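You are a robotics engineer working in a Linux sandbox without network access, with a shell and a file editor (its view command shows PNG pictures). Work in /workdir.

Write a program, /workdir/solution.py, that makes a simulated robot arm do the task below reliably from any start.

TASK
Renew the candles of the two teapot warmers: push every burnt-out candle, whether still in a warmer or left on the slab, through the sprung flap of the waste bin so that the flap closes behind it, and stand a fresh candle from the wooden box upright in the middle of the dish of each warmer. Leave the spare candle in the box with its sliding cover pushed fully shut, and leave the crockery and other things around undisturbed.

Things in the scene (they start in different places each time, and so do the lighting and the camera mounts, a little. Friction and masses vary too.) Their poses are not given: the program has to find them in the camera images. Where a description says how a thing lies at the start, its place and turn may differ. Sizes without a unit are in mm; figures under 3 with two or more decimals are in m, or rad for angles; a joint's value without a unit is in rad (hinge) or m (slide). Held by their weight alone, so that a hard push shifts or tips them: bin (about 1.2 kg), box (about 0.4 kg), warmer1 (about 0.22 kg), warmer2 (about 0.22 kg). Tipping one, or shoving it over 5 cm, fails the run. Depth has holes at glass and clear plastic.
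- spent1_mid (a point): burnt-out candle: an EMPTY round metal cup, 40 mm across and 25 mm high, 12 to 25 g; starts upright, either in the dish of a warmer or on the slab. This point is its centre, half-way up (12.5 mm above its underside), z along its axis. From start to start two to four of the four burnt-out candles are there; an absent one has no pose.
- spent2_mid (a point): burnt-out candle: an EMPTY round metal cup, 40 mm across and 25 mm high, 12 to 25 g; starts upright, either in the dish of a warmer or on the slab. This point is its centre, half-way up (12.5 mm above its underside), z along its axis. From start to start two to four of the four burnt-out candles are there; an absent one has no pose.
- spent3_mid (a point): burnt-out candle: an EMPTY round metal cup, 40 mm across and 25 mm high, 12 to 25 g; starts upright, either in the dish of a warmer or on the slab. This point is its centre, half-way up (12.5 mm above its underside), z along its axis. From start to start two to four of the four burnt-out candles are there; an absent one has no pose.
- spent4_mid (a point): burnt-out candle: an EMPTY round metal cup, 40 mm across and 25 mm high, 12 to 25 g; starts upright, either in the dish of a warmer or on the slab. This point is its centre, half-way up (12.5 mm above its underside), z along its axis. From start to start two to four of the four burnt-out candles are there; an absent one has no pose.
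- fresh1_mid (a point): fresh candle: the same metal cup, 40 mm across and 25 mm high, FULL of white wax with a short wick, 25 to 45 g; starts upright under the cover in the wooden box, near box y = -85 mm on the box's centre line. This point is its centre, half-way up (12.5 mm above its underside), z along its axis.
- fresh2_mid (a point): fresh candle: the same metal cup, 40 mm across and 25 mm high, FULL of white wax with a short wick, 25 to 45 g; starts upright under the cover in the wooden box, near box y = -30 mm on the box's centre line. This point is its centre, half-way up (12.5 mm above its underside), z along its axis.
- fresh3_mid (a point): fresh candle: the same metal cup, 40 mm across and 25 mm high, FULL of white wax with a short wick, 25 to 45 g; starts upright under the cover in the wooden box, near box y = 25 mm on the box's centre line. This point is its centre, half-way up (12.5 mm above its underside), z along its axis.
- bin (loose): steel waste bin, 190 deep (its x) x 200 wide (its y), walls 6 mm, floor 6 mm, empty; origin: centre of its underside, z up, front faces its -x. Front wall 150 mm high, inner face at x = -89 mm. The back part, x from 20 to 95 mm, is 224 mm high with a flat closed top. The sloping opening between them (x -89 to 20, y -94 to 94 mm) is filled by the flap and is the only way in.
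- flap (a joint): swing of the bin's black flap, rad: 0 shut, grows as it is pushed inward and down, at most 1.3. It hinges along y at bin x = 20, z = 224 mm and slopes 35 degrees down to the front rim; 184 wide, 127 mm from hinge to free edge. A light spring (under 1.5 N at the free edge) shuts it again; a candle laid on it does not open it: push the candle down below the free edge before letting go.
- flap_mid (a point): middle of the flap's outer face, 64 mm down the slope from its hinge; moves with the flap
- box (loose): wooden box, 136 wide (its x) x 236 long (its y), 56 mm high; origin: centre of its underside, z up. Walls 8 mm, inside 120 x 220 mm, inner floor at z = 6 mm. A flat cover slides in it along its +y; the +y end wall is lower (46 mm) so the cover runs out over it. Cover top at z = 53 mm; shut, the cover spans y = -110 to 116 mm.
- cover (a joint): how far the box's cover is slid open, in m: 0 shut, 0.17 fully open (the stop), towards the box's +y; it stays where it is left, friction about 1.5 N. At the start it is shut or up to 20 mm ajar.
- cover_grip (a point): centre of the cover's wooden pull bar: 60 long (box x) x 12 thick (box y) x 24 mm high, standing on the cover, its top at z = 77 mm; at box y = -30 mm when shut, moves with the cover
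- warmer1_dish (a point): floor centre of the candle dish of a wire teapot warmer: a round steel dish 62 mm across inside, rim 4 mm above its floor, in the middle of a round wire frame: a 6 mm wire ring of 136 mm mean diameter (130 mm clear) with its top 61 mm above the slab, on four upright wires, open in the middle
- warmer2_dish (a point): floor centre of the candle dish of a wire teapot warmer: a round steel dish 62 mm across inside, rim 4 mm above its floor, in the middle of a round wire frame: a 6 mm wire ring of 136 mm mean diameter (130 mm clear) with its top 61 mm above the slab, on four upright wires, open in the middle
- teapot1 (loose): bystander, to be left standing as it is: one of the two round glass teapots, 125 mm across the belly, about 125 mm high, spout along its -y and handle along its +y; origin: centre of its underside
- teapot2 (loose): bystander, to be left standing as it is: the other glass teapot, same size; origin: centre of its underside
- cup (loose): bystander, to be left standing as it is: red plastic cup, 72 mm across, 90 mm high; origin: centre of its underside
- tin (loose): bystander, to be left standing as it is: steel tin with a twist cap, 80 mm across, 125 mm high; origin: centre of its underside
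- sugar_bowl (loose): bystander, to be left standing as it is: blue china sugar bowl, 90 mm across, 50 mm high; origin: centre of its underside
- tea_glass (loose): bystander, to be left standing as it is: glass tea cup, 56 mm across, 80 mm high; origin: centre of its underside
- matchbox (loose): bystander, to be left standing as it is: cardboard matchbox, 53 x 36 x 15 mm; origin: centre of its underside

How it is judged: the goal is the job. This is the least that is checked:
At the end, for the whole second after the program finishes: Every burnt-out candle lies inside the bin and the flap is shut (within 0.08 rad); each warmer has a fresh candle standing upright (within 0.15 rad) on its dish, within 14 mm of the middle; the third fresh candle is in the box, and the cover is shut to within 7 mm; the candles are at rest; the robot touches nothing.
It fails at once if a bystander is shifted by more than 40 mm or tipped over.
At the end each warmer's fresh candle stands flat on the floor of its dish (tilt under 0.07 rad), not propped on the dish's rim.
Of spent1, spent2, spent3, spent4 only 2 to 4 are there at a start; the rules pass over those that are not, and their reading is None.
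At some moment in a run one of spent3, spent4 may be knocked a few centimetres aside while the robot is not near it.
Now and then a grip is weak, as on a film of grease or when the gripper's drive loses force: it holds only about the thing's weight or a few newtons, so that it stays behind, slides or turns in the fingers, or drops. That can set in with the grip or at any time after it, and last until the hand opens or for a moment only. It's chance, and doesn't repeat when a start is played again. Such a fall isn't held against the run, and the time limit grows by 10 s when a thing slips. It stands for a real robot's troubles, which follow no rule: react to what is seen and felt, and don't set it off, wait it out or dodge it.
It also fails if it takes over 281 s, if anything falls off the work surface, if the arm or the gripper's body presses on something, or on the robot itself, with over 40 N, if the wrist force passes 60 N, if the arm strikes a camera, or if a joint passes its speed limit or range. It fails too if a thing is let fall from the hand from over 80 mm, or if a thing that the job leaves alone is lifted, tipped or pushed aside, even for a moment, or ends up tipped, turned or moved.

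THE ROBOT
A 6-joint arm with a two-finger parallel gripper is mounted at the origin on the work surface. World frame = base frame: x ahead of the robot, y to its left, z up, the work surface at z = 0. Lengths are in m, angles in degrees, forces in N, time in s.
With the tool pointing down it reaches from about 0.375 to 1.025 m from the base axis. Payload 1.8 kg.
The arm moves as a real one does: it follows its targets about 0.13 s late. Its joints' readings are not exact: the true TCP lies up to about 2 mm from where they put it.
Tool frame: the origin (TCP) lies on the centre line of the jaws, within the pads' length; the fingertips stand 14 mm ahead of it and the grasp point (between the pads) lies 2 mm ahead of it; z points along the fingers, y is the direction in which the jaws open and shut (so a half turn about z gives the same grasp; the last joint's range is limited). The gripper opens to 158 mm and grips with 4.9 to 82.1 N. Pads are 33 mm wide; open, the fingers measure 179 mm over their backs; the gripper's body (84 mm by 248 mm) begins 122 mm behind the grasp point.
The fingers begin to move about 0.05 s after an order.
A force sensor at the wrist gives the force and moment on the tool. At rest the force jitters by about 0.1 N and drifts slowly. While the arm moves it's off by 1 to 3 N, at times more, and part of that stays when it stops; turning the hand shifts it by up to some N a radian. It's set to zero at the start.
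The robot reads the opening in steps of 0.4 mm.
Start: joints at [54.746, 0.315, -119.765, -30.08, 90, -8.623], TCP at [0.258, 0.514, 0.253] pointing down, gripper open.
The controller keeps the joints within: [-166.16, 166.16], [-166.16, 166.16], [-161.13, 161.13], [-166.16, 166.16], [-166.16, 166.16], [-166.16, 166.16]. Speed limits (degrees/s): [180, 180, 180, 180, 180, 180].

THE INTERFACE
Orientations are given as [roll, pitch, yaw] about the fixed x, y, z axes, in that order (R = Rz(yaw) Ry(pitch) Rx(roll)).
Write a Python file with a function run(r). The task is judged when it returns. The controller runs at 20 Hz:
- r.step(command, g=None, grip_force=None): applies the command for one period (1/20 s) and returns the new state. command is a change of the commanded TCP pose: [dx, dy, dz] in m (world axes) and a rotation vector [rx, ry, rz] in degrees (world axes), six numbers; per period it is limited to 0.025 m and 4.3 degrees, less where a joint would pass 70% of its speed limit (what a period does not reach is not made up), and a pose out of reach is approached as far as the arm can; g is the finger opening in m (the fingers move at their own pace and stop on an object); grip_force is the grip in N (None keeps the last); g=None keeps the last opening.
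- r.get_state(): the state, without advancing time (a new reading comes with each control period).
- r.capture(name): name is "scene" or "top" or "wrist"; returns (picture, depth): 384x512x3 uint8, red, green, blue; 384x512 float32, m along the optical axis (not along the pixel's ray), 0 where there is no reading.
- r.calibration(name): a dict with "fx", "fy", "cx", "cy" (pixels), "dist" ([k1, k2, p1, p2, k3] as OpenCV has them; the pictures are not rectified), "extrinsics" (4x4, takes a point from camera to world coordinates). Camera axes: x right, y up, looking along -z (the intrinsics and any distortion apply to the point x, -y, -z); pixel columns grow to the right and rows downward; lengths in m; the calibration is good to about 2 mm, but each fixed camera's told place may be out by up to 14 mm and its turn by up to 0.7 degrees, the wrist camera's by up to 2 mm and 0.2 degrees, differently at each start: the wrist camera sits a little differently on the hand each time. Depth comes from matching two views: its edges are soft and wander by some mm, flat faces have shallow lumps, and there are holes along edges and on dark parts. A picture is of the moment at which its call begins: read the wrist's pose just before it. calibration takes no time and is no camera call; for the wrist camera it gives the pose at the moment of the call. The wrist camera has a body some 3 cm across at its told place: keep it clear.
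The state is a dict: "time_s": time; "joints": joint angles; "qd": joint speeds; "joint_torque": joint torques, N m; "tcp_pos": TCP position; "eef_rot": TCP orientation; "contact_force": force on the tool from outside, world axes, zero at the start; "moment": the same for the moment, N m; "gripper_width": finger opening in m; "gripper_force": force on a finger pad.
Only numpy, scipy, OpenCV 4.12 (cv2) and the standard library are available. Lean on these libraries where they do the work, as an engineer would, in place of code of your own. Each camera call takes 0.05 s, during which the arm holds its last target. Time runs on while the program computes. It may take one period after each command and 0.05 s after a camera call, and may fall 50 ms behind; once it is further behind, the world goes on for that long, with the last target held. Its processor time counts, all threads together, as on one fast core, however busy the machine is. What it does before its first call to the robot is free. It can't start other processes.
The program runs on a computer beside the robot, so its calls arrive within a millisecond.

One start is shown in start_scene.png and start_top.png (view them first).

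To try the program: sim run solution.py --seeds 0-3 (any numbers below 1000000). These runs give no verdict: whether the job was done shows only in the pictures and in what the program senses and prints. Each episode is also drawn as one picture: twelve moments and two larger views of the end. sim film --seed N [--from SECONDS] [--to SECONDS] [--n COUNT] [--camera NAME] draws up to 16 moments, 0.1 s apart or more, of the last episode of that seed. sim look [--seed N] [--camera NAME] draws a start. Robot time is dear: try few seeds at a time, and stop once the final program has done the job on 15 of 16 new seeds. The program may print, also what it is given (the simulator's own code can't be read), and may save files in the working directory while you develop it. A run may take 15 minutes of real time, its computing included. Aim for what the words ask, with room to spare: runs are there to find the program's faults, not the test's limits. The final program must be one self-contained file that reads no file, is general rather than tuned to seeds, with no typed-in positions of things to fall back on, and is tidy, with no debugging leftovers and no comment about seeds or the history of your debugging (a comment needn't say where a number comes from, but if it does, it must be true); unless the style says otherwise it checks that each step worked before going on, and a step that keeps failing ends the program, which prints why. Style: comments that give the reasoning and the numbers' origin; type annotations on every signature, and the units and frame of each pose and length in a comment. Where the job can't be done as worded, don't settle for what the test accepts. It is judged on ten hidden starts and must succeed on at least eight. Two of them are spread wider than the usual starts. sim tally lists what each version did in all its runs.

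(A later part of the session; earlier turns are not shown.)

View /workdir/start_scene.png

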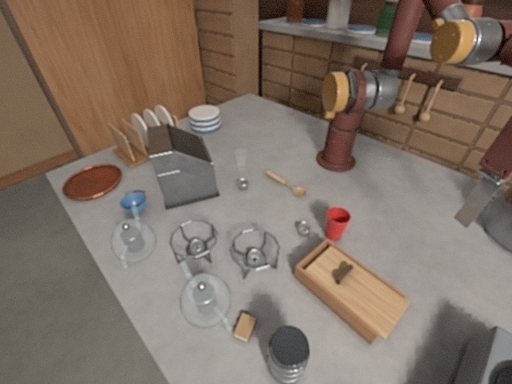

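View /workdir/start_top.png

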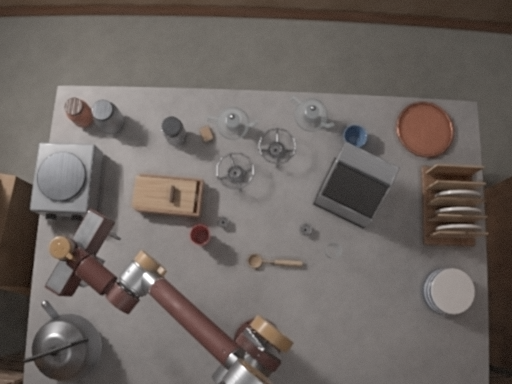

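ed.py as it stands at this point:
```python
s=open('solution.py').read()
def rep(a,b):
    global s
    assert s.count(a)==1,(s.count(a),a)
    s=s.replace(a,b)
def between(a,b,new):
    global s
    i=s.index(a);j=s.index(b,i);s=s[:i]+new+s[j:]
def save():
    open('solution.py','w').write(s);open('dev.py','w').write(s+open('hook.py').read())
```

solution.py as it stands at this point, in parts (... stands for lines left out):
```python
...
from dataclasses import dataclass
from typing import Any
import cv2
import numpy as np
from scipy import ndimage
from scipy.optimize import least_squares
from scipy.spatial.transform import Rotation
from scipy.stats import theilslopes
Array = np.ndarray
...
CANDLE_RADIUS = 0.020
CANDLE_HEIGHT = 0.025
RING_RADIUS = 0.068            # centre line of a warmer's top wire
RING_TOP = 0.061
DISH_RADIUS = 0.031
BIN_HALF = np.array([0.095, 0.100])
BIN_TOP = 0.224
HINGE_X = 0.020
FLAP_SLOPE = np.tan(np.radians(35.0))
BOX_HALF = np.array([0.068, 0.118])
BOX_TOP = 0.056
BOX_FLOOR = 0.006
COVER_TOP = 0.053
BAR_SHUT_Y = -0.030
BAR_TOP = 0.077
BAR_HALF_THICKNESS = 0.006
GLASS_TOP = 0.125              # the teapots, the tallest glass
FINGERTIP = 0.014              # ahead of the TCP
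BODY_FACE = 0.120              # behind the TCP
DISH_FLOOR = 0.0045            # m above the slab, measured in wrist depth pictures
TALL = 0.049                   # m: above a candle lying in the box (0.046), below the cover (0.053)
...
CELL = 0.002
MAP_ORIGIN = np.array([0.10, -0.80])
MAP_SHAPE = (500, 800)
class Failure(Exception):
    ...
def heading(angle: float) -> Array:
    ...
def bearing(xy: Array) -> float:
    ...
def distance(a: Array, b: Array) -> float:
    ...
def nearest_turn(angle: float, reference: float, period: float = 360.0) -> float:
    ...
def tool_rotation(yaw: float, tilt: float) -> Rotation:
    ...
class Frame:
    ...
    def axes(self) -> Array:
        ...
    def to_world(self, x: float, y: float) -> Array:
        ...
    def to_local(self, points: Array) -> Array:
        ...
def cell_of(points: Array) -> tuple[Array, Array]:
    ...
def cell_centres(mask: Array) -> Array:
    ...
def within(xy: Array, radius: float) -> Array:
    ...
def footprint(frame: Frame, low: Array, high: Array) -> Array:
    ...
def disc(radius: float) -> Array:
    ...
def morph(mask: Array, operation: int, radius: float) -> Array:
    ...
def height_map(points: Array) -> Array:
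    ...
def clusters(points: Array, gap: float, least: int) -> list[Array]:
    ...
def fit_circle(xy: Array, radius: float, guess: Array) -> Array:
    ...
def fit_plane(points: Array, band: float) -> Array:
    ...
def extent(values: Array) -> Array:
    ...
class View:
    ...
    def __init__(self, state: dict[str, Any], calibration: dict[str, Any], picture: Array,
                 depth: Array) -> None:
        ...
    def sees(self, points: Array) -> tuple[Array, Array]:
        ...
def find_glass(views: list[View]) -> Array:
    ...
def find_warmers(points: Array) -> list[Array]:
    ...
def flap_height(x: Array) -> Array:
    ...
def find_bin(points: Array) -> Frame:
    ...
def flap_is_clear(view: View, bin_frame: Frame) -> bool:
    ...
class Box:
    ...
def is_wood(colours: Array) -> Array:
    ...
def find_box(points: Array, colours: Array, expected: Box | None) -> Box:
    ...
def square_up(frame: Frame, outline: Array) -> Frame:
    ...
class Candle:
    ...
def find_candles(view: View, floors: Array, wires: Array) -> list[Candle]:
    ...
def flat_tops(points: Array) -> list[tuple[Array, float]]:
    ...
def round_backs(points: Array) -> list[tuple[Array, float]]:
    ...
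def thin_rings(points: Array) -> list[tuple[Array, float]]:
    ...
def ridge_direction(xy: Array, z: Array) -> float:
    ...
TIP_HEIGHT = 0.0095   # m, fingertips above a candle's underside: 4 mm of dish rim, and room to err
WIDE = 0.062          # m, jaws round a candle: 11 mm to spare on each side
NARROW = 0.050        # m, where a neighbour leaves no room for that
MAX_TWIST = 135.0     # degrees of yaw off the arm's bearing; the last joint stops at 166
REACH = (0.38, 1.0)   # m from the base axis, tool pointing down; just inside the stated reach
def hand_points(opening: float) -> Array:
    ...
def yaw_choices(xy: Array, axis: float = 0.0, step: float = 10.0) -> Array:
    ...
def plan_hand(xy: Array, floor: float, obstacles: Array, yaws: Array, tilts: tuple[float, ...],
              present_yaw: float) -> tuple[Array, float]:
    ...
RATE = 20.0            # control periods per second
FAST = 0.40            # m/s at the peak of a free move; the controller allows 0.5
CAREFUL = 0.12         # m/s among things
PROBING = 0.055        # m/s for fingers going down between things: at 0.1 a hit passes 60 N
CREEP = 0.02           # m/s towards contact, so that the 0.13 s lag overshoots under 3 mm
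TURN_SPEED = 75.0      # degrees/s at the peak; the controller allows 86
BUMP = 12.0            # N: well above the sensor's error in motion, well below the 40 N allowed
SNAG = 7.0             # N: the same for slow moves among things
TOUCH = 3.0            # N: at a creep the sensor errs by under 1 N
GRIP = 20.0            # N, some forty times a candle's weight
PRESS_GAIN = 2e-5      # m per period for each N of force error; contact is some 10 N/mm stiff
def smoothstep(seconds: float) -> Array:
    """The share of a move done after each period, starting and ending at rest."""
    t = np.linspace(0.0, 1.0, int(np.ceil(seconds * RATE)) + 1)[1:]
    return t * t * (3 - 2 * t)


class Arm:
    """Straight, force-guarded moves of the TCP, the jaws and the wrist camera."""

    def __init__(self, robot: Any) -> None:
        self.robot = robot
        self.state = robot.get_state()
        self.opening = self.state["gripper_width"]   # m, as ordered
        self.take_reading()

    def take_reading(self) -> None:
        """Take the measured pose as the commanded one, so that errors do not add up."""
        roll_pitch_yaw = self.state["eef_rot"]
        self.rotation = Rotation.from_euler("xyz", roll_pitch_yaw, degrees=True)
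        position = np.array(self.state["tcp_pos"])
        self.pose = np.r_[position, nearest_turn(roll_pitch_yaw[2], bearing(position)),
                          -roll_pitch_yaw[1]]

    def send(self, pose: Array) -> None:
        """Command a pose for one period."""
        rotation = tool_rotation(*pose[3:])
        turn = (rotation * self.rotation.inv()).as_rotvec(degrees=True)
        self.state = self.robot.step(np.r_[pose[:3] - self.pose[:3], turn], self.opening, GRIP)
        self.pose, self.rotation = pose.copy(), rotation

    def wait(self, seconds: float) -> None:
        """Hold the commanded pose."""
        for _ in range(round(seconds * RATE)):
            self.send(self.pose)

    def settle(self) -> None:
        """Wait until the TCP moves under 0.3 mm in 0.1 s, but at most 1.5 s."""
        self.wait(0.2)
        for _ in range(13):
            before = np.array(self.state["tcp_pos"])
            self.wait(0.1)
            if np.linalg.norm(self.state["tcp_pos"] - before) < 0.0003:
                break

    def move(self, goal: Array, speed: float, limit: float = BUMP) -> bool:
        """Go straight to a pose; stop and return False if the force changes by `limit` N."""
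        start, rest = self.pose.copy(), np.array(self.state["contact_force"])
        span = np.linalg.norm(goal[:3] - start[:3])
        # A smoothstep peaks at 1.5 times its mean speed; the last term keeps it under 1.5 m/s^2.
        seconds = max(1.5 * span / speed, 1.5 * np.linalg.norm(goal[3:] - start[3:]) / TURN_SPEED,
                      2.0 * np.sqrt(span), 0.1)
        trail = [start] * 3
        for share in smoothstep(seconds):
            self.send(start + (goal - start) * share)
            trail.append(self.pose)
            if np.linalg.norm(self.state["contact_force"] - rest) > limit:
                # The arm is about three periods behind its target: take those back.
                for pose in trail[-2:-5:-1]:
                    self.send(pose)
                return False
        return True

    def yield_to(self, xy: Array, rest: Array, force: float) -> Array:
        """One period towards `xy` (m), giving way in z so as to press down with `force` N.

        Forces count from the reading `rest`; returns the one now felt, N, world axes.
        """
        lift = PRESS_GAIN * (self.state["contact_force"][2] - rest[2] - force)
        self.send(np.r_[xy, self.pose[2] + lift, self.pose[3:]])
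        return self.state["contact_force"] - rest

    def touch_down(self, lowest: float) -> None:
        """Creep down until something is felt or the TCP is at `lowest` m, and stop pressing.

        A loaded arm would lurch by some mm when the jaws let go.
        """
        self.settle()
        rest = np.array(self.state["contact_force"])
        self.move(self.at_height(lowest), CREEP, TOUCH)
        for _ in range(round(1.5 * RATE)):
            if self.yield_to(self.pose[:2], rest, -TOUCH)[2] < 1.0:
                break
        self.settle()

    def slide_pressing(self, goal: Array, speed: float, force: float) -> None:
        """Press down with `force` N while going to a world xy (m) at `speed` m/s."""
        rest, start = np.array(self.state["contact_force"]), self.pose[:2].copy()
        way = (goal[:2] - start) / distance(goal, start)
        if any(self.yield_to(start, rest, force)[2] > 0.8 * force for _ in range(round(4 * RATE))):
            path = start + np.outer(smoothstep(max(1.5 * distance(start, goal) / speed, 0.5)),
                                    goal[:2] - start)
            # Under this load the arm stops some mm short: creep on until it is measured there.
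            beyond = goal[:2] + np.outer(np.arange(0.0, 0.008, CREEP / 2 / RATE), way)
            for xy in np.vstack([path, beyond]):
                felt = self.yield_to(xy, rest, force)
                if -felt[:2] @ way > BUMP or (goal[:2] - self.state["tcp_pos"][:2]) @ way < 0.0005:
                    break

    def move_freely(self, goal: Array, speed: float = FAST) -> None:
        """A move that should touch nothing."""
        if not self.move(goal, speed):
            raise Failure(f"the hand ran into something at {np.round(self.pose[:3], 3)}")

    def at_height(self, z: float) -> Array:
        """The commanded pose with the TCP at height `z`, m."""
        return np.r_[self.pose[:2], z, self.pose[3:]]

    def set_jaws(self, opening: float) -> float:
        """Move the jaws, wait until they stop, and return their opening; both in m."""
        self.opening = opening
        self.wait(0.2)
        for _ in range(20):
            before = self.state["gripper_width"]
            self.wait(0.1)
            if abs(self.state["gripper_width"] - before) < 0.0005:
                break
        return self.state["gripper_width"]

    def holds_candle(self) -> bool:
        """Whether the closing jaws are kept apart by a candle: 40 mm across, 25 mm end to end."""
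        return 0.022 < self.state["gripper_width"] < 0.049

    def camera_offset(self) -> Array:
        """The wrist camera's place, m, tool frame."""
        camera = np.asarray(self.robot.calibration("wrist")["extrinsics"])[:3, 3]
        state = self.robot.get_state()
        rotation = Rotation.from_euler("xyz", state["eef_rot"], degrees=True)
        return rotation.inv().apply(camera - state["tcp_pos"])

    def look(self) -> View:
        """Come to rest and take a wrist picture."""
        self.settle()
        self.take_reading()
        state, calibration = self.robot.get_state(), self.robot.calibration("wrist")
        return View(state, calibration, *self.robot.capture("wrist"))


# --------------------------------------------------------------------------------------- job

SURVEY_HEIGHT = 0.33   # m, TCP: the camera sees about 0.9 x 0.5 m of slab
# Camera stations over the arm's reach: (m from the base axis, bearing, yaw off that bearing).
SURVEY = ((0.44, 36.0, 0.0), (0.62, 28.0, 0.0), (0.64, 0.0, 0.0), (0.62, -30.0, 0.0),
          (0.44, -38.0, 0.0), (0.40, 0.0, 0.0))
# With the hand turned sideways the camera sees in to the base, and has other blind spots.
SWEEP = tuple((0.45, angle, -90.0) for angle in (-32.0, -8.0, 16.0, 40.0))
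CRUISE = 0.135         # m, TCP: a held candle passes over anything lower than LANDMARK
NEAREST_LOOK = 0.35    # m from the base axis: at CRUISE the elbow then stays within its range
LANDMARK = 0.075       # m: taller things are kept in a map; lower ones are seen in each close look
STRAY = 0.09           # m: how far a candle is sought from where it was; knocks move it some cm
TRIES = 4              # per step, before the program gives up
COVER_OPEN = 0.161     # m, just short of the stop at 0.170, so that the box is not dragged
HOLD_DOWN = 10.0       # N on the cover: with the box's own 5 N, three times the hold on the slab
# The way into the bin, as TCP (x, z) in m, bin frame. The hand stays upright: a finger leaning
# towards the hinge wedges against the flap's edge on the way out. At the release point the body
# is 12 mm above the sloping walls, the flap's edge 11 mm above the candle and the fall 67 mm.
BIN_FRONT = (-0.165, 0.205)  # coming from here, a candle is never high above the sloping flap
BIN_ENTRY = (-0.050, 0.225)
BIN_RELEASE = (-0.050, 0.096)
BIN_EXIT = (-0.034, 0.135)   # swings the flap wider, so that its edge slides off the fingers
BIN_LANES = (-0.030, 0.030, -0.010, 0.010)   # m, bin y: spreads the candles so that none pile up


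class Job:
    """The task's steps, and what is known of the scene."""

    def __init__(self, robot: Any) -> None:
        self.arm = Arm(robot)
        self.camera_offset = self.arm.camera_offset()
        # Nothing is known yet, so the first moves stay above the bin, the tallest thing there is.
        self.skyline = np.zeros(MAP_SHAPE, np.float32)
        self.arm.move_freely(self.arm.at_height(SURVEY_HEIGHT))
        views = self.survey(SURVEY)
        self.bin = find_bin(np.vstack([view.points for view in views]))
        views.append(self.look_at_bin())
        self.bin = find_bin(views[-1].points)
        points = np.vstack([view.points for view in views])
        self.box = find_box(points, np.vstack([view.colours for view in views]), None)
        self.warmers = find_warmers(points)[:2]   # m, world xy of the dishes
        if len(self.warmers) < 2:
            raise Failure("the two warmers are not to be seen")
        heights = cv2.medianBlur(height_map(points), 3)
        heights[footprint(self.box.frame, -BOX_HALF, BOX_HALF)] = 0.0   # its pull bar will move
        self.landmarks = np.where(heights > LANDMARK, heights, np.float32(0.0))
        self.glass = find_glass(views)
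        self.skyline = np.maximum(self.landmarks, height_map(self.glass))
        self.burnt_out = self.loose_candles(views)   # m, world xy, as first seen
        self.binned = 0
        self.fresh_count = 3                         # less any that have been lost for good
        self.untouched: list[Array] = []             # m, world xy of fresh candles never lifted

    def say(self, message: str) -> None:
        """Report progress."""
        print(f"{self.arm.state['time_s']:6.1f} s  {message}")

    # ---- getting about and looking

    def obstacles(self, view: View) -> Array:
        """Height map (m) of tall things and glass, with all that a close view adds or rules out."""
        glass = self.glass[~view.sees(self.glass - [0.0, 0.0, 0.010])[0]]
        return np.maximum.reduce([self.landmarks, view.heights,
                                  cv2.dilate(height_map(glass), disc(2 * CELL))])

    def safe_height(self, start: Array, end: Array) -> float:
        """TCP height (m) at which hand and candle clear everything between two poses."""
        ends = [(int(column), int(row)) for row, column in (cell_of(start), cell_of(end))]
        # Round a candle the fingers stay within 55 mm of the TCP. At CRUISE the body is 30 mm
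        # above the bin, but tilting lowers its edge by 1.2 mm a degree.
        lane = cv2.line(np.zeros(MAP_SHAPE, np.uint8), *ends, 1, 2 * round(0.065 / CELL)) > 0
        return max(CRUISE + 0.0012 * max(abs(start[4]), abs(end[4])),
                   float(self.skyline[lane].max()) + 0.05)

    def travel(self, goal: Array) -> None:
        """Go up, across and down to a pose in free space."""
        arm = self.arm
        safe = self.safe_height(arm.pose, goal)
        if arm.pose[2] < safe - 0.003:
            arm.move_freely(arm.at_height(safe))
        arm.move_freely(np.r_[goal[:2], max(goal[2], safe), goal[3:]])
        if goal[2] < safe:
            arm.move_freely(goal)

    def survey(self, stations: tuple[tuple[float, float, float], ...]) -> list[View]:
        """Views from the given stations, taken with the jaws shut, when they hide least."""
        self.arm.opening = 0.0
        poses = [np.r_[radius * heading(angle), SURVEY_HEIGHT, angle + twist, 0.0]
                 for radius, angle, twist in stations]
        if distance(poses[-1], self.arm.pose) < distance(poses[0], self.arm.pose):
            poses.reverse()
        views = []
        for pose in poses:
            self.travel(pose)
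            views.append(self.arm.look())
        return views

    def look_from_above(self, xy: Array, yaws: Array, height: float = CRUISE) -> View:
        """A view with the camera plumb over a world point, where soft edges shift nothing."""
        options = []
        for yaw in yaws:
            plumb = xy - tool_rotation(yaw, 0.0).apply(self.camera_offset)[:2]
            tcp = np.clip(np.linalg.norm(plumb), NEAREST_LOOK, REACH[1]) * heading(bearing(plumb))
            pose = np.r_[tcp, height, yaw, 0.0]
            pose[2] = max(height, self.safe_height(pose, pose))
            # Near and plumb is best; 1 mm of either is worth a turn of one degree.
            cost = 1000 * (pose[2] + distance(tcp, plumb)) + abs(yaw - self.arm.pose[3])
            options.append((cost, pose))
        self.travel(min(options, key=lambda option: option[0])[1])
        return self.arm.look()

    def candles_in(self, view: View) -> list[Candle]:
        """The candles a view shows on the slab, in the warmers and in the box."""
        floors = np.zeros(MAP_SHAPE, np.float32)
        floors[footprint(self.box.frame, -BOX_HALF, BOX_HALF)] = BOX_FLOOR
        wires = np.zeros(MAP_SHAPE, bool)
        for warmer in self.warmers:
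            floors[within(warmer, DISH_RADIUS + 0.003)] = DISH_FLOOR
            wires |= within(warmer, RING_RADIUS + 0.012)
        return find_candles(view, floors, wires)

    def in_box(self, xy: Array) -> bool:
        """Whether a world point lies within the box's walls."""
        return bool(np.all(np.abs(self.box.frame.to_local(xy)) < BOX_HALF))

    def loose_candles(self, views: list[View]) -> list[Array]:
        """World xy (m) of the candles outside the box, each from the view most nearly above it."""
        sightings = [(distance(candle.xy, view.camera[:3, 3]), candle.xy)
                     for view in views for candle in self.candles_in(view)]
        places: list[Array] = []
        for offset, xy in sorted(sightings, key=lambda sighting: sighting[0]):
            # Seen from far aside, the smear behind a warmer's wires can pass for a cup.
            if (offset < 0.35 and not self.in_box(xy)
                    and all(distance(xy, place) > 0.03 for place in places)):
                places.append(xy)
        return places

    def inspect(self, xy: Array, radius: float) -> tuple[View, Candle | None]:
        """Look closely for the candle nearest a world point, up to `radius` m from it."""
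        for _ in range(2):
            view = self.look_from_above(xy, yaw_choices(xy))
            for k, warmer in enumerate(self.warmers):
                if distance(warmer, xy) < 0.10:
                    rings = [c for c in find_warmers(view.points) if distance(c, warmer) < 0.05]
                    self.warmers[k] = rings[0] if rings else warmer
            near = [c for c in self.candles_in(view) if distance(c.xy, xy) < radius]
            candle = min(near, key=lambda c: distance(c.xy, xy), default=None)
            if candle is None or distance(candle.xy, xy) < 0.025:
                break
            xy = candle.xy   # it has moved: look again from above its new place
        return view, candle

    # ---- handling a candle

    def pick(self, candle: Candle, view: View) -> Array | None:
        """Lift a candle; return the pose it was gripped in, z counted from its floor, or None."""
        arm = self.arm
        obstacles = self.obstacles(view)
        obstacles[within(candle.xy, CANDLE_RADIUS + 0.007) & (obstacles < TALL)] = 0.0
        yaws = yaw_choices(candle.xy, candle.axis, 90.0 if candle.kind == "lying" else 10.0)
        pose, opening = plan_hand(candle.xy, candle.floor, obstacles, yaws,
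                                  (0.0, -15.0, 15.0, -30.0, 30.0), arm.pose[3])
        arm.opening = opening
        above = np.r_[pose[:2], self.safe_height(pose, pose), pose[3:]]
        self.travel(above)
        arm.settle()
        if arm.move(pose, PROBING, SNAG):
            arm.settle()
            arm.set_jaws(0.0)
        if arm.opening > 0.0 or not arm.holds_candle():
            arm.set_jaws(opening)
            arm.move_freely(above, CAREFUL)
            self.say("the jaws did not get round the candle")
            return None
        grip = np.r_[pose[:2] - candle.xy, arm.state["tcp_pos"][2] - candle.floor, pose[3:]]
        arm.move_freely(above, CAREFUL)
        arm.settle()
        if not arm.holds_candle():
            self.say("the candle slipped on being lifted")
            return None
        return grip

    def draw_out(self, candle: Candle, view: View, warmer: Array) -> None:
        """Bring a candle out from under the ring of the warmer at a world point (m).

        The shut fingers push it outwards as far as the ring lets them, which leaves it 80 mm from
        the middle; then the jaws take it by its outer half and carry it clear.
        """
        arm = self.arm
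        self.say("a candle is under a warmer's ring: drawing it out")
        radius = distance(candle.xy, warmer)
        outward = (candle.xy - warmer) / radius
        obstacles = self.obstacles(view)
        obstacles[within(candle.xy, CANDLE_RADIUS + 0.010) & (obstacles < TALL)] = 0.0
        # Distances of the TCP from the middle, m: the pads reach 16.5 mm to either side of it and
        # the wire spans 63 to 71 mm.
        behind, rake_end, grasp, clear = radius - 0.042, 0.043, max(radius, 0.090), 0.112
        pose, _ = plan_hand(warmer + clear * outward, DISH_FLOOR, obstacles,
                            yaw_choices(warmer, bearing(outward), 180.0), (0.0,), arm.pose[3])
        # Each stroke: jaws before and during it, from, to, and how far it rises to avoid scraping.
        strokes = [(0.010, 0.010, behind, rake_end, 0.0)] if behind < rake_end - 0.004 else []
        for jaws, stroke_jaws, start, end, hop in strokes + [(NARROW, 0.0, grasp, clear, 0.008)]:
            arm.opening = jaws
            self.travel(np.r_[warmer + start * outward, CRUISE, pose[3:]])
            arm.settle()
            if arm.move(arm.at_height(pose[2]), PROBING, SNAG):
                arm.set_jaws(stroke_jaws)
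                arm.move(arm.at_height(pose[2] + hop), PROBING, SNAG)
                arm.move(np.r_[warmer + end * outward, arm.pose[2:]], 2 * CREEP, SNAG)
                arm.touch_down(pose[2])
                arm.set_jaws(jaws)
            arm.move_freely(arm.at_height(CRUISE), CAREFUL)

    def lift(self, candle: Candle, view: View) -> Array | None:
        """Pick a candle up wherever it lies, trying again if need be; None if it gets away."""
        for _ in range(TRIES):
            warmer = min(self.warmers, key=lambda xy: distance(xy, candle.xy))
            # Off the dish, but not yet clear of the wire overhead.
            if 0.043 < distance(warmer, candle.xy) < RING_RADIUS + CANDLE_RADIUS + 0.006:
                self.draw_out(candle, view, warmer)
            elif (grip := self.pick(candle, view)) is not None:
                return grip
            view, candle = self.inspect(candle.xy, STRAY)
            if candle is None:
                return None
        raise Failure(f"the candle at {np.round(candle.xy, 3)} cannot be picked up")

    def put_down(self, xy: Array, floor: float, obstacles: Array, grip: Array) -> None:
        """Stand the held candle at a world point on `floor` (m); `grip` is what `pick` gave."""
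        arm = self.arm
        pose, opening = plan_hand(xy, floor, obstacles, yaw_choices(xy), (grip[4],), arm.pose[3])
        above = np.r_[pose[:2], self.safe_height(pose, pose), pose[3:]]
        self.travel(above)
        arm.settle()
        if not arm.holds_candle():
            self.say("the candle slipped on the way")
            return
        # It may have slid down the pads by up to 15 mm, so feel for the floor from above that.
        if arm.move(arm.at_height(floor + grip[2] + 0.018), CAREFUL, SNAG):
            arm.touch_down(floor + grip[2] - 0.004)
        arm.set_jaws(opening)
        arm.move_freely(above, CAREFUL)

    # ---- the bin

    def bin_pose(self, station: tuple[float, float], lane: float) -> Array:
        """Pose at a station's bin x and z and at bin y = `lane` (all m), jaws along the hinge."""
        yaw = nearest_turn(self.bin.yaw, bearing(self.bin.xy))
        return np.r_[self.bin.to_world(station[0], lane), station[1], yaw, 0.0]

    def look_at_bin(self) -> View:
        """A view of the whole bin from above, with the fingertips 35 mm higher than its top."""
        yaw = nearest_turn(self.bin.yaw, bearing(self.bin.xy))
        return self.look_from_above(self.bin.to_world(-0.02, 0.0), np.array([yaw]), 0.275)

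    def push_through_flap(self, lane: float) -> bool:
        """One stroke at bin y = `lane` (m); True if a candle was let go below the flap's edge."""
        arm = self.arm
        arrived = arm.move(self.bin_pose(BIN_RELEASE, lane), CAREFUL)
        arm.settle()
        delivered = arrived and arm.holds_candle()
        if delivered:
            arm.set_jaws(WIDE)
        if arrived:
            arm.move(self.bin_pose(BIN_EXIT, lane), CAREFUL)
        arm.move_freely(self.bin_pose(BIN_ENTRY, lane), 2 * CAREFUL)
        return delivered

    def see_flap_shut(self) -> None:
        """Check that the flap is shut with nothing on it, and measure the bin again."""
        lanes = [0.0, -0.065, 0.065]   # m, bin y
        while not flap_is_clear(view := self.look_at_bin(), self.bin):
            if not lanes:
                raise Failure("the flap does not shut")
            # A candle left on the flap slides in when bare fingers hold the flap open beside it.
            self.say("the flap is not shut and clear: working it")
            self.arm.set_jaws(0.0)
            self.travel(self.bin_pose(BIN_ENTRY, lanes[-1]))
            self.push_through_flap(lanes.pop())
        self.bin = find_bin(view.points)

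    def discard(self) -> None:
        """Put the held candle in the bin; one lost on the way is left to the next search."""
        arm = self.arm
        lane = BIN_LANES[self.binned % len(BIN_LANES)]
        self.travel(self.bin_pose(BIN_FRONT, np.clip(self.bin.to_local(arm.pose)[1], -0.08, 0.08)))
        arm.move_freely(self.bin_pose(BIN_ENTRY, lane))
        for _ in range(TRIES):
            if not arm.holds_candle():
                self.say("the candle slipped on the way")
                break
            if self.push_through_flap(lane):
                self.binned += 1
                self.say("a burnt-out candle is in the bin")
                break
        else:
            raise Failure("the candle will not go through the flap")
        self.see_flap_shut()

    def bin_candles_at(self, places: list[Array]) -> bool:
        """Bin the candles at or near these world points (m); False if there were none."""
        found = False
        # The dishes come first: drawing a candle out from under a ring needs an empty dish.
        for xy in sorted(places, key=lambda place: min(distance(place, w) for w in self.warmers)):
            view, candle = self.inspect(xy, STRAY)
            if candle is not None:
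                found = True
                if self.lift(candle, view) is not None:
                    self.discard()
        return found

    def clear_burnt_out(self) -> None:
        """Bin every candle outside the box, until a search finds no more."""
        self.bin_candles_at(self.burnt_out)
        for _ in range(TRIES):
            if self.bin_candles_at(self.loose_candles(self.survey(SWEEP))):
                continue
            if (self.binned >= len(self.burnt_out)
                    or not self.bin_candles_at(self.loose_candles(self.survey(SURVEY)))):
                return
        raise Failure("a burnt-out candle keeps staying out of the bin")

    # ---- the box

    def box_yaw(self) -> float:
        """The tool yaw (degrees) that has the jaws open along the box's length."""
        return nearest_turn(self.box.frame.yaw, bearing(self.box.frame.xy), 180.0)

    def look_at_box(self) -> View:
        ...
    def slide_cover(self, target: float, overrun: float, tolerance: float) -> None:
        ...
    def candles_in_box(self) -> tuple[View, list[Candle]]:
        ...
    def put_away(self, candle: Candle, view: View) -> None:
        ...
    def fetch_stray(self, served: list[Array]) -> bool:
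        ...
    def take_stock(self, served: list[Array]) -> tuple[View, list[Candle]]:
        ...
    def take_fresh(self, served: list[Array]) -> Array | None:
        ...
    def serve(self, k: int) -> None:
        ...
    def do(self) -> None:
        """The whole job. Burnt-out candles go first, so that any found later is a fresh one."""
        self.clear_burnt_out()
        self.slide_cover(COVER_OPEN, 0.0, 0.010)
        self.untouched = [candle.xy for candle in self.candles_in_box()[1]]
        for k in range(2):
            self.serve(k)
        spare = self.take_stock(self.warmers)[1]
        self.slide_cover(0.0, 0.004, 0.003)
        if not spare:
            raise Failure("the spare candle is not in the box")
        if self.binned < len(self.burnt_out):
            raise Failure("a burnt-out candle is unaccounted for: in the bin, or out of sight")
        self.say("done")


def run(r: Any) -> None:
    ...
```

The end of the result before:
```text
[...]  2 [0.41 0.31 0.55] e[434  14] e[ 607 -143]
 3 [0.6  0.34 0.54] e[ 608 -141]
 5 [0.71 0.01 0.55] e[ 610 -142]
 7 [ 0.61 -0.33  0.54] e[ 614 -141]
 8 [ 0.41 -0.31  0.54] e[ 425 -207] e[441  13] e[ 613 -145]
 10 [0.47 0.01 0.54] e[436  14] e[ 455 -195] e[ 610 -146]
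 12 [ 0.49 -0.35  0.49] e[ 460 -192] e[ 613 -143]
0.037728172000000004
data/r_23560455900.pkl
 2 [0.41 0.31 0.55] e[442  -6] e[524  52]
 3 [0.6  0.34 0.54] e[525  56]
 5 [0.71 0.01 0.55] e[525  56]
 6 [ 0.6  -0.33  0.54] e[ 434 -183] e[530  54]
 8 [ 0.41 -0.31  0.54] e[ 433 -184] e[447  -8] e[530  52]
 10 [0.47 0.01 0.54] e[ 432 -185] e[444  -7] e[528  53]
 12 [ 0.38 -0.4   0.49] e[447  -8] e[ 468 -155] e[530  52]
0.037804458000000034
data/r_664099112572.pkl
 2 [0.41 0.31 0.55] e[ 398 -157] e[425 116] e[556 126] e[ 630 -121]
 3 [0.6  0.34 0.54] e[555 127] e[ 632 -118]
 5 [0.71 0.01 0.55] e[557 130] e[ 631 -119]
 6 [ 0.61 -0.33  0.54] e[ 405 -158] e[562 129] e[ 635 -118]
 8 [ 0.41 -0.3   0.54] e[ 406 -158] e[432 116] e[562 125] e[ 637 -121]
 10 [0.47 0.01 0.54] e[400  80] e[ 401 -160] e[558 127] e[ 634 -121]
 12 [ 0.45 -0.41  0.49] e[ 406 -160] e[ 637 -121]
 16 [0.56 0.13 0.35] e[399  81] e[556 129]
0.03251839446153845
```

```bash
cd /workdir; python3 - <<'E'
from ed import *
between("    def bin_candles_at","    # ---- the box",'''    def bin_candles_at(self, places: list[Array]) -> list[Array]:
        """Bin the candles at or near these world points; return where there were any (m)."""
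        found = []
        # The dishes come first: drawing a candle out from under a ring needs an empty dish.
        for xy in sorted(places, key=lambda place: min(distance(place, w) for w in self.warmers)):
            view, candle = self.inspect(xy, STRAY)
            if candle is not None:
                found.append(candle.xy)
                if self.lift(candle, view) is not None:
                    self.discard()
        return found

    def clear_burnt_out(self) -> int:
        """Bin every candle outside the box until a search finds no more; return how many exist."""
        found = self.bin_candles_at(self.burnt_out)
        # A candle knocked during the survey is listed at both its places, but counts once.
        count = len(found) + sum(all(distance(listed, xy) > STRAY for xy in found)
                                 for listed in self.burnt_out)
        for _ in range(TRIES):
            if self.bin_candles_at(self.loose_candles(self.survey(SWEEP))):
                continue
            if (self.binned >= count
                    or not self.bin_candles_at(self.loose_candles(self.survey(SURVEY)))):
                return count
        raise Failure("a burnt-out candle keeps staying out of the bin")

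''')
rep("        self.clear_burnt_out()\n","        burnt_out_count = self.clear_burnt_out()\n")
rep("if self.binned < len(self.burnt_out):","if self.binned < burnt_out_count:")
save()
E
sed -n 318,800p solution.py
```

```text


@dataclass
class Box:
    """The wooden box and its cover."""
    frame: Frame
    opening: float   # m, how far the cover is slid along the box's y


def is_wood(colours: Array) -> Array:
    """Which colours (red, green, blue, relative to the slab's) are brown, not grey or red."""
    red, green, blue = colours.T
    return (red > 1.25 * blue) & (green > 1.05 * blue)


def find_box(points: Array, colours: Array, expected: Box | None) -> Box:
    """The box from its top outline and its pull bar; `expected` is the last sighting, if any."""
    level = points[(np.abs(points[:, 2] - BOX_TOP + 0.002) < 0.005) & is_wood(colours)]
    # Points at the bar's height that are not on the side of something taller.
    taller = morph(height_map(points) > BAR_TOP + 0.012, cv2.MORPH_DILATE, 0.010)
    bar_level = points[(np.abs(points[:, 2] - BAR_TOP) < 0.006) & ~taller[cell_of(points)]]
    for group in clusters(level, 0.006, 2000):
        outline = cell_centres(height_map(level[group]) > 0)
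        centre, size, angle = cv2.minAreaRect(outline.astype(np.float32))
        if abs(min(size) - 2 * BOX_HALF[0]) > 0.02 or max(size) < 2 * BOX_HALF[1] - 0.02:
            continue
        frame = Frame(np.array(centre), angle if size[0] < size[1] else angle + 90.0)
        local = frame.to_local(bar_level)
        bar = bar_level[(np.abs(local[:, 0]) < 0.04) & (np.abs(local[:, 1]) < max(size) / 2)]
        if len(bar) < 30:
            continue
        # At the start the bar lies in the box's -y half; later the box has hardly turned.
        if expected is not None:
            frame.yaw = nearest_turn(frame.yaw, expected.frame.yaw, 180.0)
        elif np.median(frame.to_local(bar)[:, 1]) > 0:
            frame.yaw += 180.0
        frame = square_up(frame, outline)
        local = frame.to_local(outline)
        end = np.percentile(local[:, 1], 0.3)
        body = local[local[:, 1] < end + 2 * BOX_HALF[1] - 0.01]
        frame = Frame(frame.to_world(extent(body[:, 0]).mean(), end + BOX_HALF[1]), frame.yaw)
        return Box(frame, float(np.median(frame.to_local(bar)[:, 1])) - BAR_SHUT_Y)
    raise Failure("the wooden box is not to be seen")


def square_up(frame: Frame, outline: Array) -> Frame:
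    """Turn a rough box frame to the line midway between the long sides of its outline (m)."""
    x, y = frame.to_local(outline).T
    strips = y.min() + np.arange(0.02, 2 * BOX_HALF[1] - 0.02, 0.01)
    pairs = [(start, x[(y >= start) & (y < start + 0.01)]) for start in strips]
    middles = np.array([(start, extent(across).mean()) for start, across in pairs if len(across)])
    slope = theilslopes(middles[:, 1], middles[:, 0])[0]
    return Frame(frame.xy, frame.yaw - float(np.degrees(np.arctan(slope))))


@dataclass
class Candle:
    """A candle as one view shows it."""
    xy: Array      # centre, m, world
    floor: float   # m, height of what it rests on
    kind: str      # "empty" (upright), "lying", or "full", as any upturned candle also looks
    axis: float    # degrees from the world's x axis; meaningful for a lying candle only


def find_candles(view: View, floors: Array, wires: Array) -> list[Candle]:
    """Grey or white things of a candle's size and shape.

    `floors` maps the height (m) of what a candle would rest on; `wires` masks the cells under
    the warmers' rings, the only tall things that a candle can get beneath.
    """
    cells = cell_of(view.points)
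    points = np.c_[view.points[:, :2], view.points[:, 2] - floors[cells]]   # z from the floor
    walls = morph((view.heights > TALL) & ~wires, cv2.MORPH_DILATE, 0.004)
    free = ~walls[cells] & ~view.fringe & ~is_wood(view.colours)
    candles = []
    # Each shape with the range of heights (m) its middle may have.
    for kind, finder, (low, high) in (("full", flat_tops, (0.019, 0.033)),
                                      ("lying", round_backs, (0.033, 0.046)),
                                      ("empty", thin_rings, (0.0015, 0.008))):
        for centre, axis in finder(points[free]):
            middle = within(centre, 0.012)[cells] & ~view.fringe
            if middle.sum() < 15:
                continue
            colour = np.median(view.colours[middle], axis=0)
            if colour.max() < 1.25 * colour.min() and low < np.median(points[middle, 2]) < high:
                candles.append(Candle(centre, float(floors[cell_of(centre)]), kind, axis))
                free &= ~within(centre, CANDLE_RADIUS + 0.004)[cells]
    return candles


def flat_tops(points: Array) -> list[tuple[Array, float]]:
    """Centres (m, world) of flat discs at a candle's height, each with a nominal axis of 0."""
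    lid = points[(points[:, 2] > CANDLE_HEIGHT - 0.005) & (points[:, 2] < CANDLE_HEIGHT + 0.007)]
    # Closing bridges the strip a wire hides; shrinking by 12 mm parts a disc from its neighbours.
    flat = morph(height_map(lid) > 0, cv2.MORPH_CLOSE, 0.008)
    cores = cell_centres(morph(flat, cv2.MORPH_ERODE, 0.012))
    return [(cores[group].mean(axis=0), 0.0) for group in clusters(cores, 0.004, 4)
            if np.ptp(cores[group], axis=0).max() < 0.026]


def round_backs(points: Array) -> list[tuple[Array, float]]:
    """Centres (m, world) and axes (degrees) of candles lying on their side."""
    # The part above 33 mm is 30 mm across the axis and 25 mm along it, less the blur.
    back = points[points[:, 2] > CANDLE_HEIGHT + 0.008]
    found = []
    for group in clusters(back, 0.004, 40):
        centre, size, _ = cv2.minAreaRect(back[group, :2].astype(np.float32))
        if min(size) > 0.014 and max(size) < 0.040:
            near = points[(np.linalg.norm(points[:, :2] - centre, axis=1) < 0.018)
                          & (points[:, 2] > CANDLE_HEIGHT + 0.005)]
            axis = ridge_direction(near[:, :2] - centre, near[:, 2])
            found.append((np.array(centre, float), axis))
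    return found


def thin_rings(points: Array) -> list[tuple[Array, float]]:
    """Centres (m, world) of empty cups, each with a nominal axis of 0.

    Depth blurs the thin wall to a ridge only 5 to 20 mm above the cup's floor, with gaps in it.
    """
    radius = CANDLE_RADIUS - 0.001
    heights = height_map(points)
    middle = disc(0.010).astype(np.float32)
    floor = (cv2.filter2D(heights, -1, middle)
             / np.maximum(cv2.filter2D((heights > 0).astype(np.float32), -1, middle), 1.0))
    crests = cv2.dilate(heights, disc(0.004))
    votes = np.zeros(MAP_SHAPE, int)
    for angle in np.arange(0.0, 360.0, 30.0):
        wall = np.roll(crests, np.rint(radius / CELL * heading(angle)).astype(int), (0, 1)) - floor
        votes += (wall > 0.0035) & (wall < CANDLE_HEIGHT)
    peaks = cell_centres((votes >= 10) & (floor < 0.008))
    found = []
    for group in clusters(peaks, 0.008, 3):
        guess = peaks[group].mean(axis=0)
        wall = points[(np.abs(np.linalg.norm(points[:, :2] - guess, axis=1) - radius) < 0.007)
                      & (points[:, 2] > 0.007)]
        if len(wall) > 30:
            found.append((fit_circle(wall[:, :2], radius, guess), 0.0))
    return found


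def ridge_direction(xy: Array, z: Array) -> float:
    """Direction (degrees) in which a fitted quadric z(x, y) is flattest; lengths in m."""
    x, y = xy.T
    k = np.linalg.lstsq(np.c_[x * x, x * y, y * y, x, y, np.ones(len(x))], z, rcond=None)[0]
    return bearing(np.linalg.eigh([[2 * k[0], k[1]], [k[1], 2 * k[2]]])[1][:, 1])


# ---------------------------------------------------------------------------- grasp planning

TIP_HEIGHT = 0.0095   # m, fingertips above a candle's underside: 4 mm of dish rim, and room to err
WIDE = 0.062          # m, jaws round a candle: 11 mm to spare on each side
NARROW = 0.050        # m, where a neighbour leaves no room for that
MAX_TWIST = 135.0     # degrees of yaw off the arm's bearing; the last joint stops at 166
REACH = (0.38, 1.0)   # m from the base axis, tool pointing down; just inside the stated reach


def hand_points(opening: float) -> Array:
    """Points on the fingers, the body and the camera, m, tool frame; `opening` in m."""
    # Measured in wrist pictures: a finger is 10.5 mm thick at its pad and 17 mm further up.
    fingers = [(x, side * (opening / 2 + back), z)
               for z in np.linspace(FINGERTIP, -BODY_FACE, 12)
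               for back in (0.0, 0.0105 if z > -0.03 else 0.017)
               for side in (-1, 1) for x in np.linspace(-0.0165, 0.0165, 5)]
    body = [(x, y, z) for z in (-BODY_FACE, -BODY_FACE - 0.08)
            for x in np.linspace(-0.042, 0.042, 7) for y in np.linspace(-0.124, 0.124, 21)]
    # The camera's calibration puts it near (0.071, -0.013, -0.213); its body is 30 mm across.
    camera = [(0.071 + x, -0.013 + y, -0.195) for x in (-0.02, 0.02) for y in (-0.02, 0.02)]
    return np.array(fingers + body + camera)


def yaw_choices(xy: Array, axis: float = 0.0, step: float = 10.0) -> Array:
    """Yaws (degrees) the wrist can take over a world point, `step` apart and including `axis`."""
    yaws = nearest_turn(axis, bearing(xy), step) + np.arange(-180.0, 181.0, step)
    return yaws[np.abs(yaws - bearing(xy)) <= MAX_TWIST]


def plan_hand(xy: Array, floor: float, obstacles: Array, yaws: Array, tilts: tuple[float, ...],
              present_yaw: float) -> tuple[Array, float]:
    """Pose and jaw opening (m) round a candle at `xy` on `floor` (m) that best clear `obstacles`.

    The obstacles are a height map, so a pose that is clear can be reached from straight above.
    """
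    reach, step = round(0.28 / CELL), 0.005
    row, column = cell_of(xy)
    corner = np.array([max(row - reach, 0), max(column - reach, 0)])
    patch = obstacles[corner[0]:row + reach, corner[1]:column + reach]
    last = np.array(patch.shape) - 1
    # Layer k: horizontal distance (m) to anything higher than that layer's level.
    levels = np.arange(floor + 0.006, BIN_TOP + 0.02, step)
    room = CELL * np.array([cv2.distanceTransform((patch <= level).astype(np.uint8), cv2.DIST_L2, 5)
                            for level in levels])
    options = []
    for opening in (WIDE, NARROW):
        hand = hand_points(opening)
        weight = np.where(hand[:, 2] > -BODY_FACE, 1.0, 0.5)   # the body gets twice the room
        for tilt in tilts:
            # Tilting lowers one corner of the 33 mm wide fingertips.
            lean = np.radians(abs(tilt))
            z = floor + TIP_HEIGHT + FINGERTIP * np.cos(lean) + 0.0165 * np.sin(lean)
            for yaw in yaws:
                rotation = tool_rotation(yaw, tilt)
                axis = rotation.apply([0.0, 0.0, 1.0])
                tcp = np.r_[xy - 0.008 * axis[:2], z]
                # Reach is a matter of where the wrist is: tilting gets at a candle near the base.
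                wrist = tcp - 0.35 * axis
                if not REACH[0] < np.linalg.norm(wrist[:2]) < REACH[1]:
                    continue
                points = tcp + rotation.apply(hand)
                cells = np.clip(np.stack(cell_of(points), -1) - corner, 0, last)
                layer = np.clip((points[:, 2] - 0.008 - levels[0]) // step, 0, len(levels) - 1)
                clearance = np.min(room[layer.astype(int), cells[:, 0], cells[:, 1]] * weight)
                # Beyond 15 mm more room is worth nothing; a plain, short move is worth a little.
                score = (min(clearance, 0.015) - 0.0004 * abs(tilt) - 0.4 * (WIDE - opening)
                         - 0.00001 * abs(yaw - present_yaw))
                if clearance > 0.001:
                    options.append((score, np.r_[tcp, yaw, tilt], opening))
    if not options:
        raise Failure(f"there is no room for the hand at {np.round(xy, 3)}")
    return max(options, key=lambda option: option[0])[1:]


# ------------------------------------------------------------------------------------ motion

RATE = 20.0            # control periods per second
FAST = 0.40            # m/s at the peak of a free move; the controller allows 0.5
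CAREFUL = 0.12         # m/s among things
PROBING = 0.055        # m/s for fingers going down between things: at 0.1 a hit passes 60 N
CREEP = 0.02           # m/s towards contact, so that the 0.13 s lag overshoots under 3 mm
TURN_SPEED = 75.0      # degrees/s at the peak; the controller allows 86
BUMP = 12.0            # N: well above the sensor's error in motion, well below the 40 N allowed
SNAG = 7.0             # N: the same for slow moves among things
TOUCH = 3.0            # N: at a creep the sensor errs by under 1 N
GRIP = 20.0            # N, some forty times a candle's weight
PRESS_GAIN = 2e-5      # m per period for each N of force error; contact is some 10 N/mm stiff


def smoothstep(seconds: float) -> Array:
    """The share of a move done after each period, starting and ending at rest."""
    t = np.linspace(0.0, 1.0, int(np.ceil(seconds * RATE)) + 1)[1:]
    return t * t * (3 - 2 * t)


class Arm:
    """Straight, force-guarded moves of the TCP, the jaws and the wrist camera."""

    def __init__(self, robot: Any) -> None:
        self.robot = robot
        self.state = robot.get_state()
        self.opening = self.state["gripper_width"]   # m, as ordered
        self.take_reading()

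    def take_reading(self) -> None:
        """Take the measured pose as the commanded one, so that errors do not add up."""
        roll_pitch_yaw = self.state["eef_rot"]
        self.rotation = Rotation.from_euler("xyz", roll_pitch_yaw, degrees=True)
        position = np.array(self.state["tcp_pos"])
        self.pose = np.r_[position, nearest_turn(roll_pitch_yaw[2], bearing(position)),
                          -roll_pitch_yaw[1]]

    def send(self, pose: Array) -> None:
        """Command a pose for one period."""
        rotation = tool_rotation(*pose[3:])
        turn = (rotation * self.rotation.inv()).as_rotvec(degrees=True)
        self.state = self.robot.step(np.r_[pose[:3] - self.pose[:3], turn], self.opening, GRIP)
        self.pose, self.rotation = pose.copy(), rotation

    def wait(self, seconds: float) -> None:
        """Hold the commanded pose."""
        for _ in range(round(seconds * RATE)):
            self.send(self.pose)

    def settle(self) -> None:
        """Wait until the TCP moves under 0.3 mm in 0.1 s, but at most 1.5 s."""
        self.wait(0.2)
        for _ in range(13):
            before = np.array(self.state["tcp_pos"])
            self.wait(0.1)
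            if np.linalg.norm(self.state["tcp_pos"] - before) < 0.0003:
                break

    def move(self, goal: Array, speed: float, limit: float = BUMP) -> bool:
        """Go straight to a pose; stop and return False if the force changes by `limit` N."""
        start, rest = self.pose.copy(), np.array(self.state["contact_force"])
        span = np.linalg.norm(goal[:3] - start[:3])
        # A smoothstep peaks at 1.5 times its mean speed; the last term keeps it under 1.5 m/s^2.
        seconds = max(1.5 * span / speed, 1.5 * np.linalg.norm(goal[3:] - start[3:]) / TURN_SPEED,
                      2.0 * np.sqrt(span), 0.1)
        trail = [start] * 3
        for share in smoothstep(seconds):
            self.send(start + (goal - start) * share)
            trail.append(self.pose)
            if np.linalg.norm(self.state["contact_force"] - rest) > limit:
                # The arm is about three periods behind its target: take those back.
                for pose in trail[-2:-5:-1]:
                    self.send(pose)
                return False
        return True

    def yield_to(self, xy: Array, rest: Array, force: float) -> Array:
        """One period towards `xy` (m), giving way in z so as to press down with `force` N.

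        Forces count from the reading `rest`; returns the one now felt, N, world axes.
        """
        lift = PRESS_GAIN * (self.state["contact_force"][2] - rest[2] - force)
        self.send(np.r_[xy, self.pose[2] + lift, self.pose[3:]])
        return self.state["contact_force"] - rest

    def touch_down(self, lowest: float) -> None:
        """Creep down until something is felt or the TCP is at `lowest` m, and stop pressing.

        A loaded arm would lurch by some mm when the jaws let go.
        """
        self.settle()
        rest = np.array(self.state["contact_force"])
        self.move(self.at_height(lowest), CREEP, TOUCH)
        for _ in range(round(1.5 * RATE)):
            if self.yield_to(self.pose[:2], rest, -TOUCH)[2] < 1.0:
                break
        self.settle()

    def slide_pressing(self, goal: Array, speed: float, force: float) -> None:
        """Press down with `force` N while going to a world xy (m) at `speed` m/s."""
        rest, start = np.array(self.state["contact_force"]), self.pose[:2].copy()
        way = (goal[:2] - start) / distance(goal, start)
        if any(self.yield_to(start, rest, force)[2] > 0.8 * force for _ in range(round(4 * RATE))):
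            path = start + np.outer(smoothstep(max(1.5 * distance(start, goal) / speed, 0.5)),
                                    goal[:2] - start)
            # Under this load the arm stops some mm short: creep on until it is measured there.
            beyond = goal[:2] + np.outer(np.arange(0.0, 0.008, CREEP / 2 / RATE), way)
            for xy in np.vstack([path, beyond]):
                felt = self.yield_to(xy, rest, force)
                if -felt[:2] @ way > BUMP or (goal[:2] - self.state["tcp_pos"][:2]) @ way < 0.0005:
                    break

    def move_freely(self, goal: Array, speed: float = FAST) -> None:
        """A move that should touch nothing."""
        if not self.move(goal, speed):
            raise Failure(f"the hand ran into something at {np.round(self.pose[:3], 3)}")

    def at_height(self, z: float) -> Array:
        """The commanded pose with the TCP at height `z`, m."""
        return np.r_[self.pose[:2], z, self.pose[3:]]

    def set_jaws(self, opening: float) -> float:
        """Move the jaws, wait until they stop, and return their opening; both in m."""
        self.opening = opening
        self.wait(0.2)
        for _ in range(20):
            before = self.state["gripper_width"]
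            self.wait(0.1)
            if abs(self.state["gripper_width"] - before) < 0.0005:
                break
        return self.state["gripper_width"]

    def holds_candle(self) -> bool:
        """Whether the closing jaws are kept apart by a candle: 40 mm across, 25 mm end to end."""
        return 0.022 < self.state["gripper_width"] < 0.049

    def camera_offset(self) -> Array:
        """The wrist camera's place, m, tool frame."""
        camera = np.asarray(self.robot.calibration("wrist")["extrinsics"])[:3, 3]
        state = self.robot.get_state()
        rotation = Rotation.from_euler("xyz", state["eef_rot"], degrees=True)
        return rotation.inv().apply(camera - state["tcp_pos"])

    def look(self) -> View:
        """Come to rest and take a wrist picture."""
        self.settle()
        self.take_reading()
        state, calibration = self.robot.get_state(), self.robot.calibration("wrist")
        return View(state, calibration, *self.robot.capture("wrist"))


# --------------------------------------------------------------------------------------- job

SURVEY_HEIGHT = 0.33   # m, TCP: the camera sees about 0.9 x 0.5 m of slab
# Camera stations over the arm's reach: (m from the base axis, bearing, yaw off that bearing).
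SURVEY = ((0.44, 36.0, 0.0), (0.62, 28.0, 0.0), (0.64, 0.0, 0.0), (0.62, -30.0, 0.0),
          (0.44, -38.0, 0.0), (0.40, 0.0, 0.0))
# With the hand turned sideways the camera sees in to the base, and has other blind spots.
SWEEP = tuple((0.45, angle, -90.0) for angle in (-32.0, -8.0, 16.0, 40.0))
CRUISE = 0.135         # m, TCP: a held candle passes over anything lower than LANDMARK
NEAREST_LOOK = 0.35    # m from the base axis: at CRUISE the elbow then stays within its range
LANDMARK = 0.075       # m: taller things are kept in a map; lower ones are seen in each close look
STRAY = 0.09           # m: how far a candle is sought from where it was; knocks move it some cm
TRIES = 4              # per step, before the program gives up
COVER_OPEN = 0.161     # m, just short of the stop at 0.170, so that the box is not dragged
HOLD_DOWN = 10.0       # N on the cover: with the box's own 5 N, three times the hold on the slab
# The way into the bin, as TCP (x, z) in m, bin frame. The hand stays upright: a finger leaning
# towards the hinge wedges against the flap's edge on the way out. At the release point the body
# is 12 mm above the sloping walls, the flap's edge 11 mm above the candle and the fall 67 mm.
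BIN_FRONT = (-0.165, 0.205)  # coming from here, a candle is never high above the sloping flap
BIN_ENTRY = (-0.050, 0.225)
BIN_RELEASE = (-0.050, 0.096)
BIN_EXIT = (-0.034, 0.135)   # swings the flap wider, so that its edge slides off the fingers
BIN_LANES = (-0.030, 0.030, -0.010, 0.010)   # m, bin y: spreads the candles so that none pile up


class Job:
    """The task's steps, and what is known of the scene."""

    def __init__(self, robot: Any) -> None:
        self.arm = Arm(robot)
        self.camera_offset = self.arm.camera_offset()
        # Nothing is known yet, so the first moves stay above the bin, the tallest thing there is.
        self.skyline = np.zeros(MAP_SHAPE, np.float32)
        self.arm.move_freely(self.arm.at_height(SURVEY_HEIGHT))
        views = self.survey(SURVEY)
        self.bin = find_bin(np.vstack([view.points for view in views]))
        views.append(self.look_at_bin())
        self.bin = find_bin(views[-1].points)
        points = np.vstack([view.points for view in views])
        self.box = find_box(points, np.vstack([view.colours for view in views]), None)
        self.warmers = find_warmers(points)[:2]   # m, world xy of the dishes
        if len(self.warmers) < 2:
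            raise Failure("the two warmers are not to be seen")
        heights = cv2.medianBlur(height_map(points), 3)
        heights[footprint(self.box.frame, -BOX_HALF, BOX_HALF)] = 0.0   # its pull bar will move
        self.landmarks = np.where(heights > LANDMARK, heights, np.float32(0.0))
        self.glass = find_glass(views)
        self.skyline = np.maximum(self.landmarks, height_map(self.glass))
        self.burnt_out = self.loose_candles(views)   # m, world xy, as first seen
        self.binned = 0
        self.fresh_count = 3                         # less any that have been lost for good
        self.untouched: list[Array] = []             # m, world xy of fresh candles never lifted

    def say(self, message: str) -> None:
        """Report progress."""
        print(f"{self.arm.state['time_s']:6.1f} s  {message}")

    # ---- getting about and looking

    def obstacles(self, view: View) -> Array:
        """Height map (m) of tall things and glass, with all that a close view adds or rules out."""
        glass = self.glass[~view.sees(self.glass - [0.0, 0.0, 0.010])[0]]
        return np.maximum.reduce([self.landmarks, view.heights,
                                  cv2.dilate(height_map(glass), disc(2 * CELL))])

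    def safe_height(self, start: Array, end: Array) -> float:
        """TCP height (m) at which hand and candle clear everything between two poses."""
        ends = [(int(column), int(row)) for row, column in (cell_of(start), cell_of(end))]
        # Round a candle the fingers stay within 55 mm of the TCP. At CRUISE the body is 30 mm
        # above the bin, but tilting lowers its edge by 1.2 mm a degree.
        lane = cv2.line(np.zeros(MAP_SHAPE, np.uint8), *ends, 1, 2 * round(0.065 / CELL)) > 0
        return max(CRUISE + 0.0012 * max(abs(start[4]), abs(end[4])),
                   float(self.skyline[lane].max()) + 0.05)

    def travel(self, goal: Array) -> None:
        """Go up, across and down to a pose in free space."""
        arm = self.arm
        safe = self.safe_height(arm.pose, goal)
        if arm.pose[2] < safe - 0.003:
            arm.move_freely(arm.at_height(safe))
        arm.move_freely(np.r_[goal[:2], max(goal[2], safe), goal[3:]])
        if goal[2] < safe:
            arm.move_freely(goal)

    def survey(self, stations: tuple[tuple[float, float, float], ...]) -> list[View]:
        """Views from the given stations, taken with the jaws shut, when they hide least."""
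        self.arm.opening = 0.0
        poses = [np.r_[radius * heading(angle), SURVEY_HEIGHT, angle + twist, 0.0]
                 for radius, angle, twist in stations]
        if distance(poses[-1], self.arm.pose) < distance(poses[0], self.arm.pose):
            poses.reverse()
        views = []
        for pose in poses:
            self.travel(pose)
            views.append(self.arm.look())
        return views

    def look_from_above(self, xy: Array, yaws: Array, height: float = CRUISE) -> View:
        """A view with the camera plumb over a world point, where soft edges shift nothing."""
        options = []
        for yaw in yaws:
            plumb = xy - tool_rotation(yaw, 0.0).apply(self.camera_offset)[:2]
            tcp = np.clip(np.linalg.norm(plumb), NEAREST_LOOK, REACH[1]) * heading(bearing(plumb))
            pose = np.r_[tcp, height, yaw, 0.0]
            pose[2] = max(height, self.safe_height(pose, pose))
            # Near and plumb is best; 1 mm of either is worth a turn of one degree.
            cost = 1000 * (pose[2] + distance(tcp, plumb)) + abs(yaw - self.arm.pose[3])
            options.append((cost, pose))
        self.travel(min(options, key=lambda option: option[0])[1])
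```

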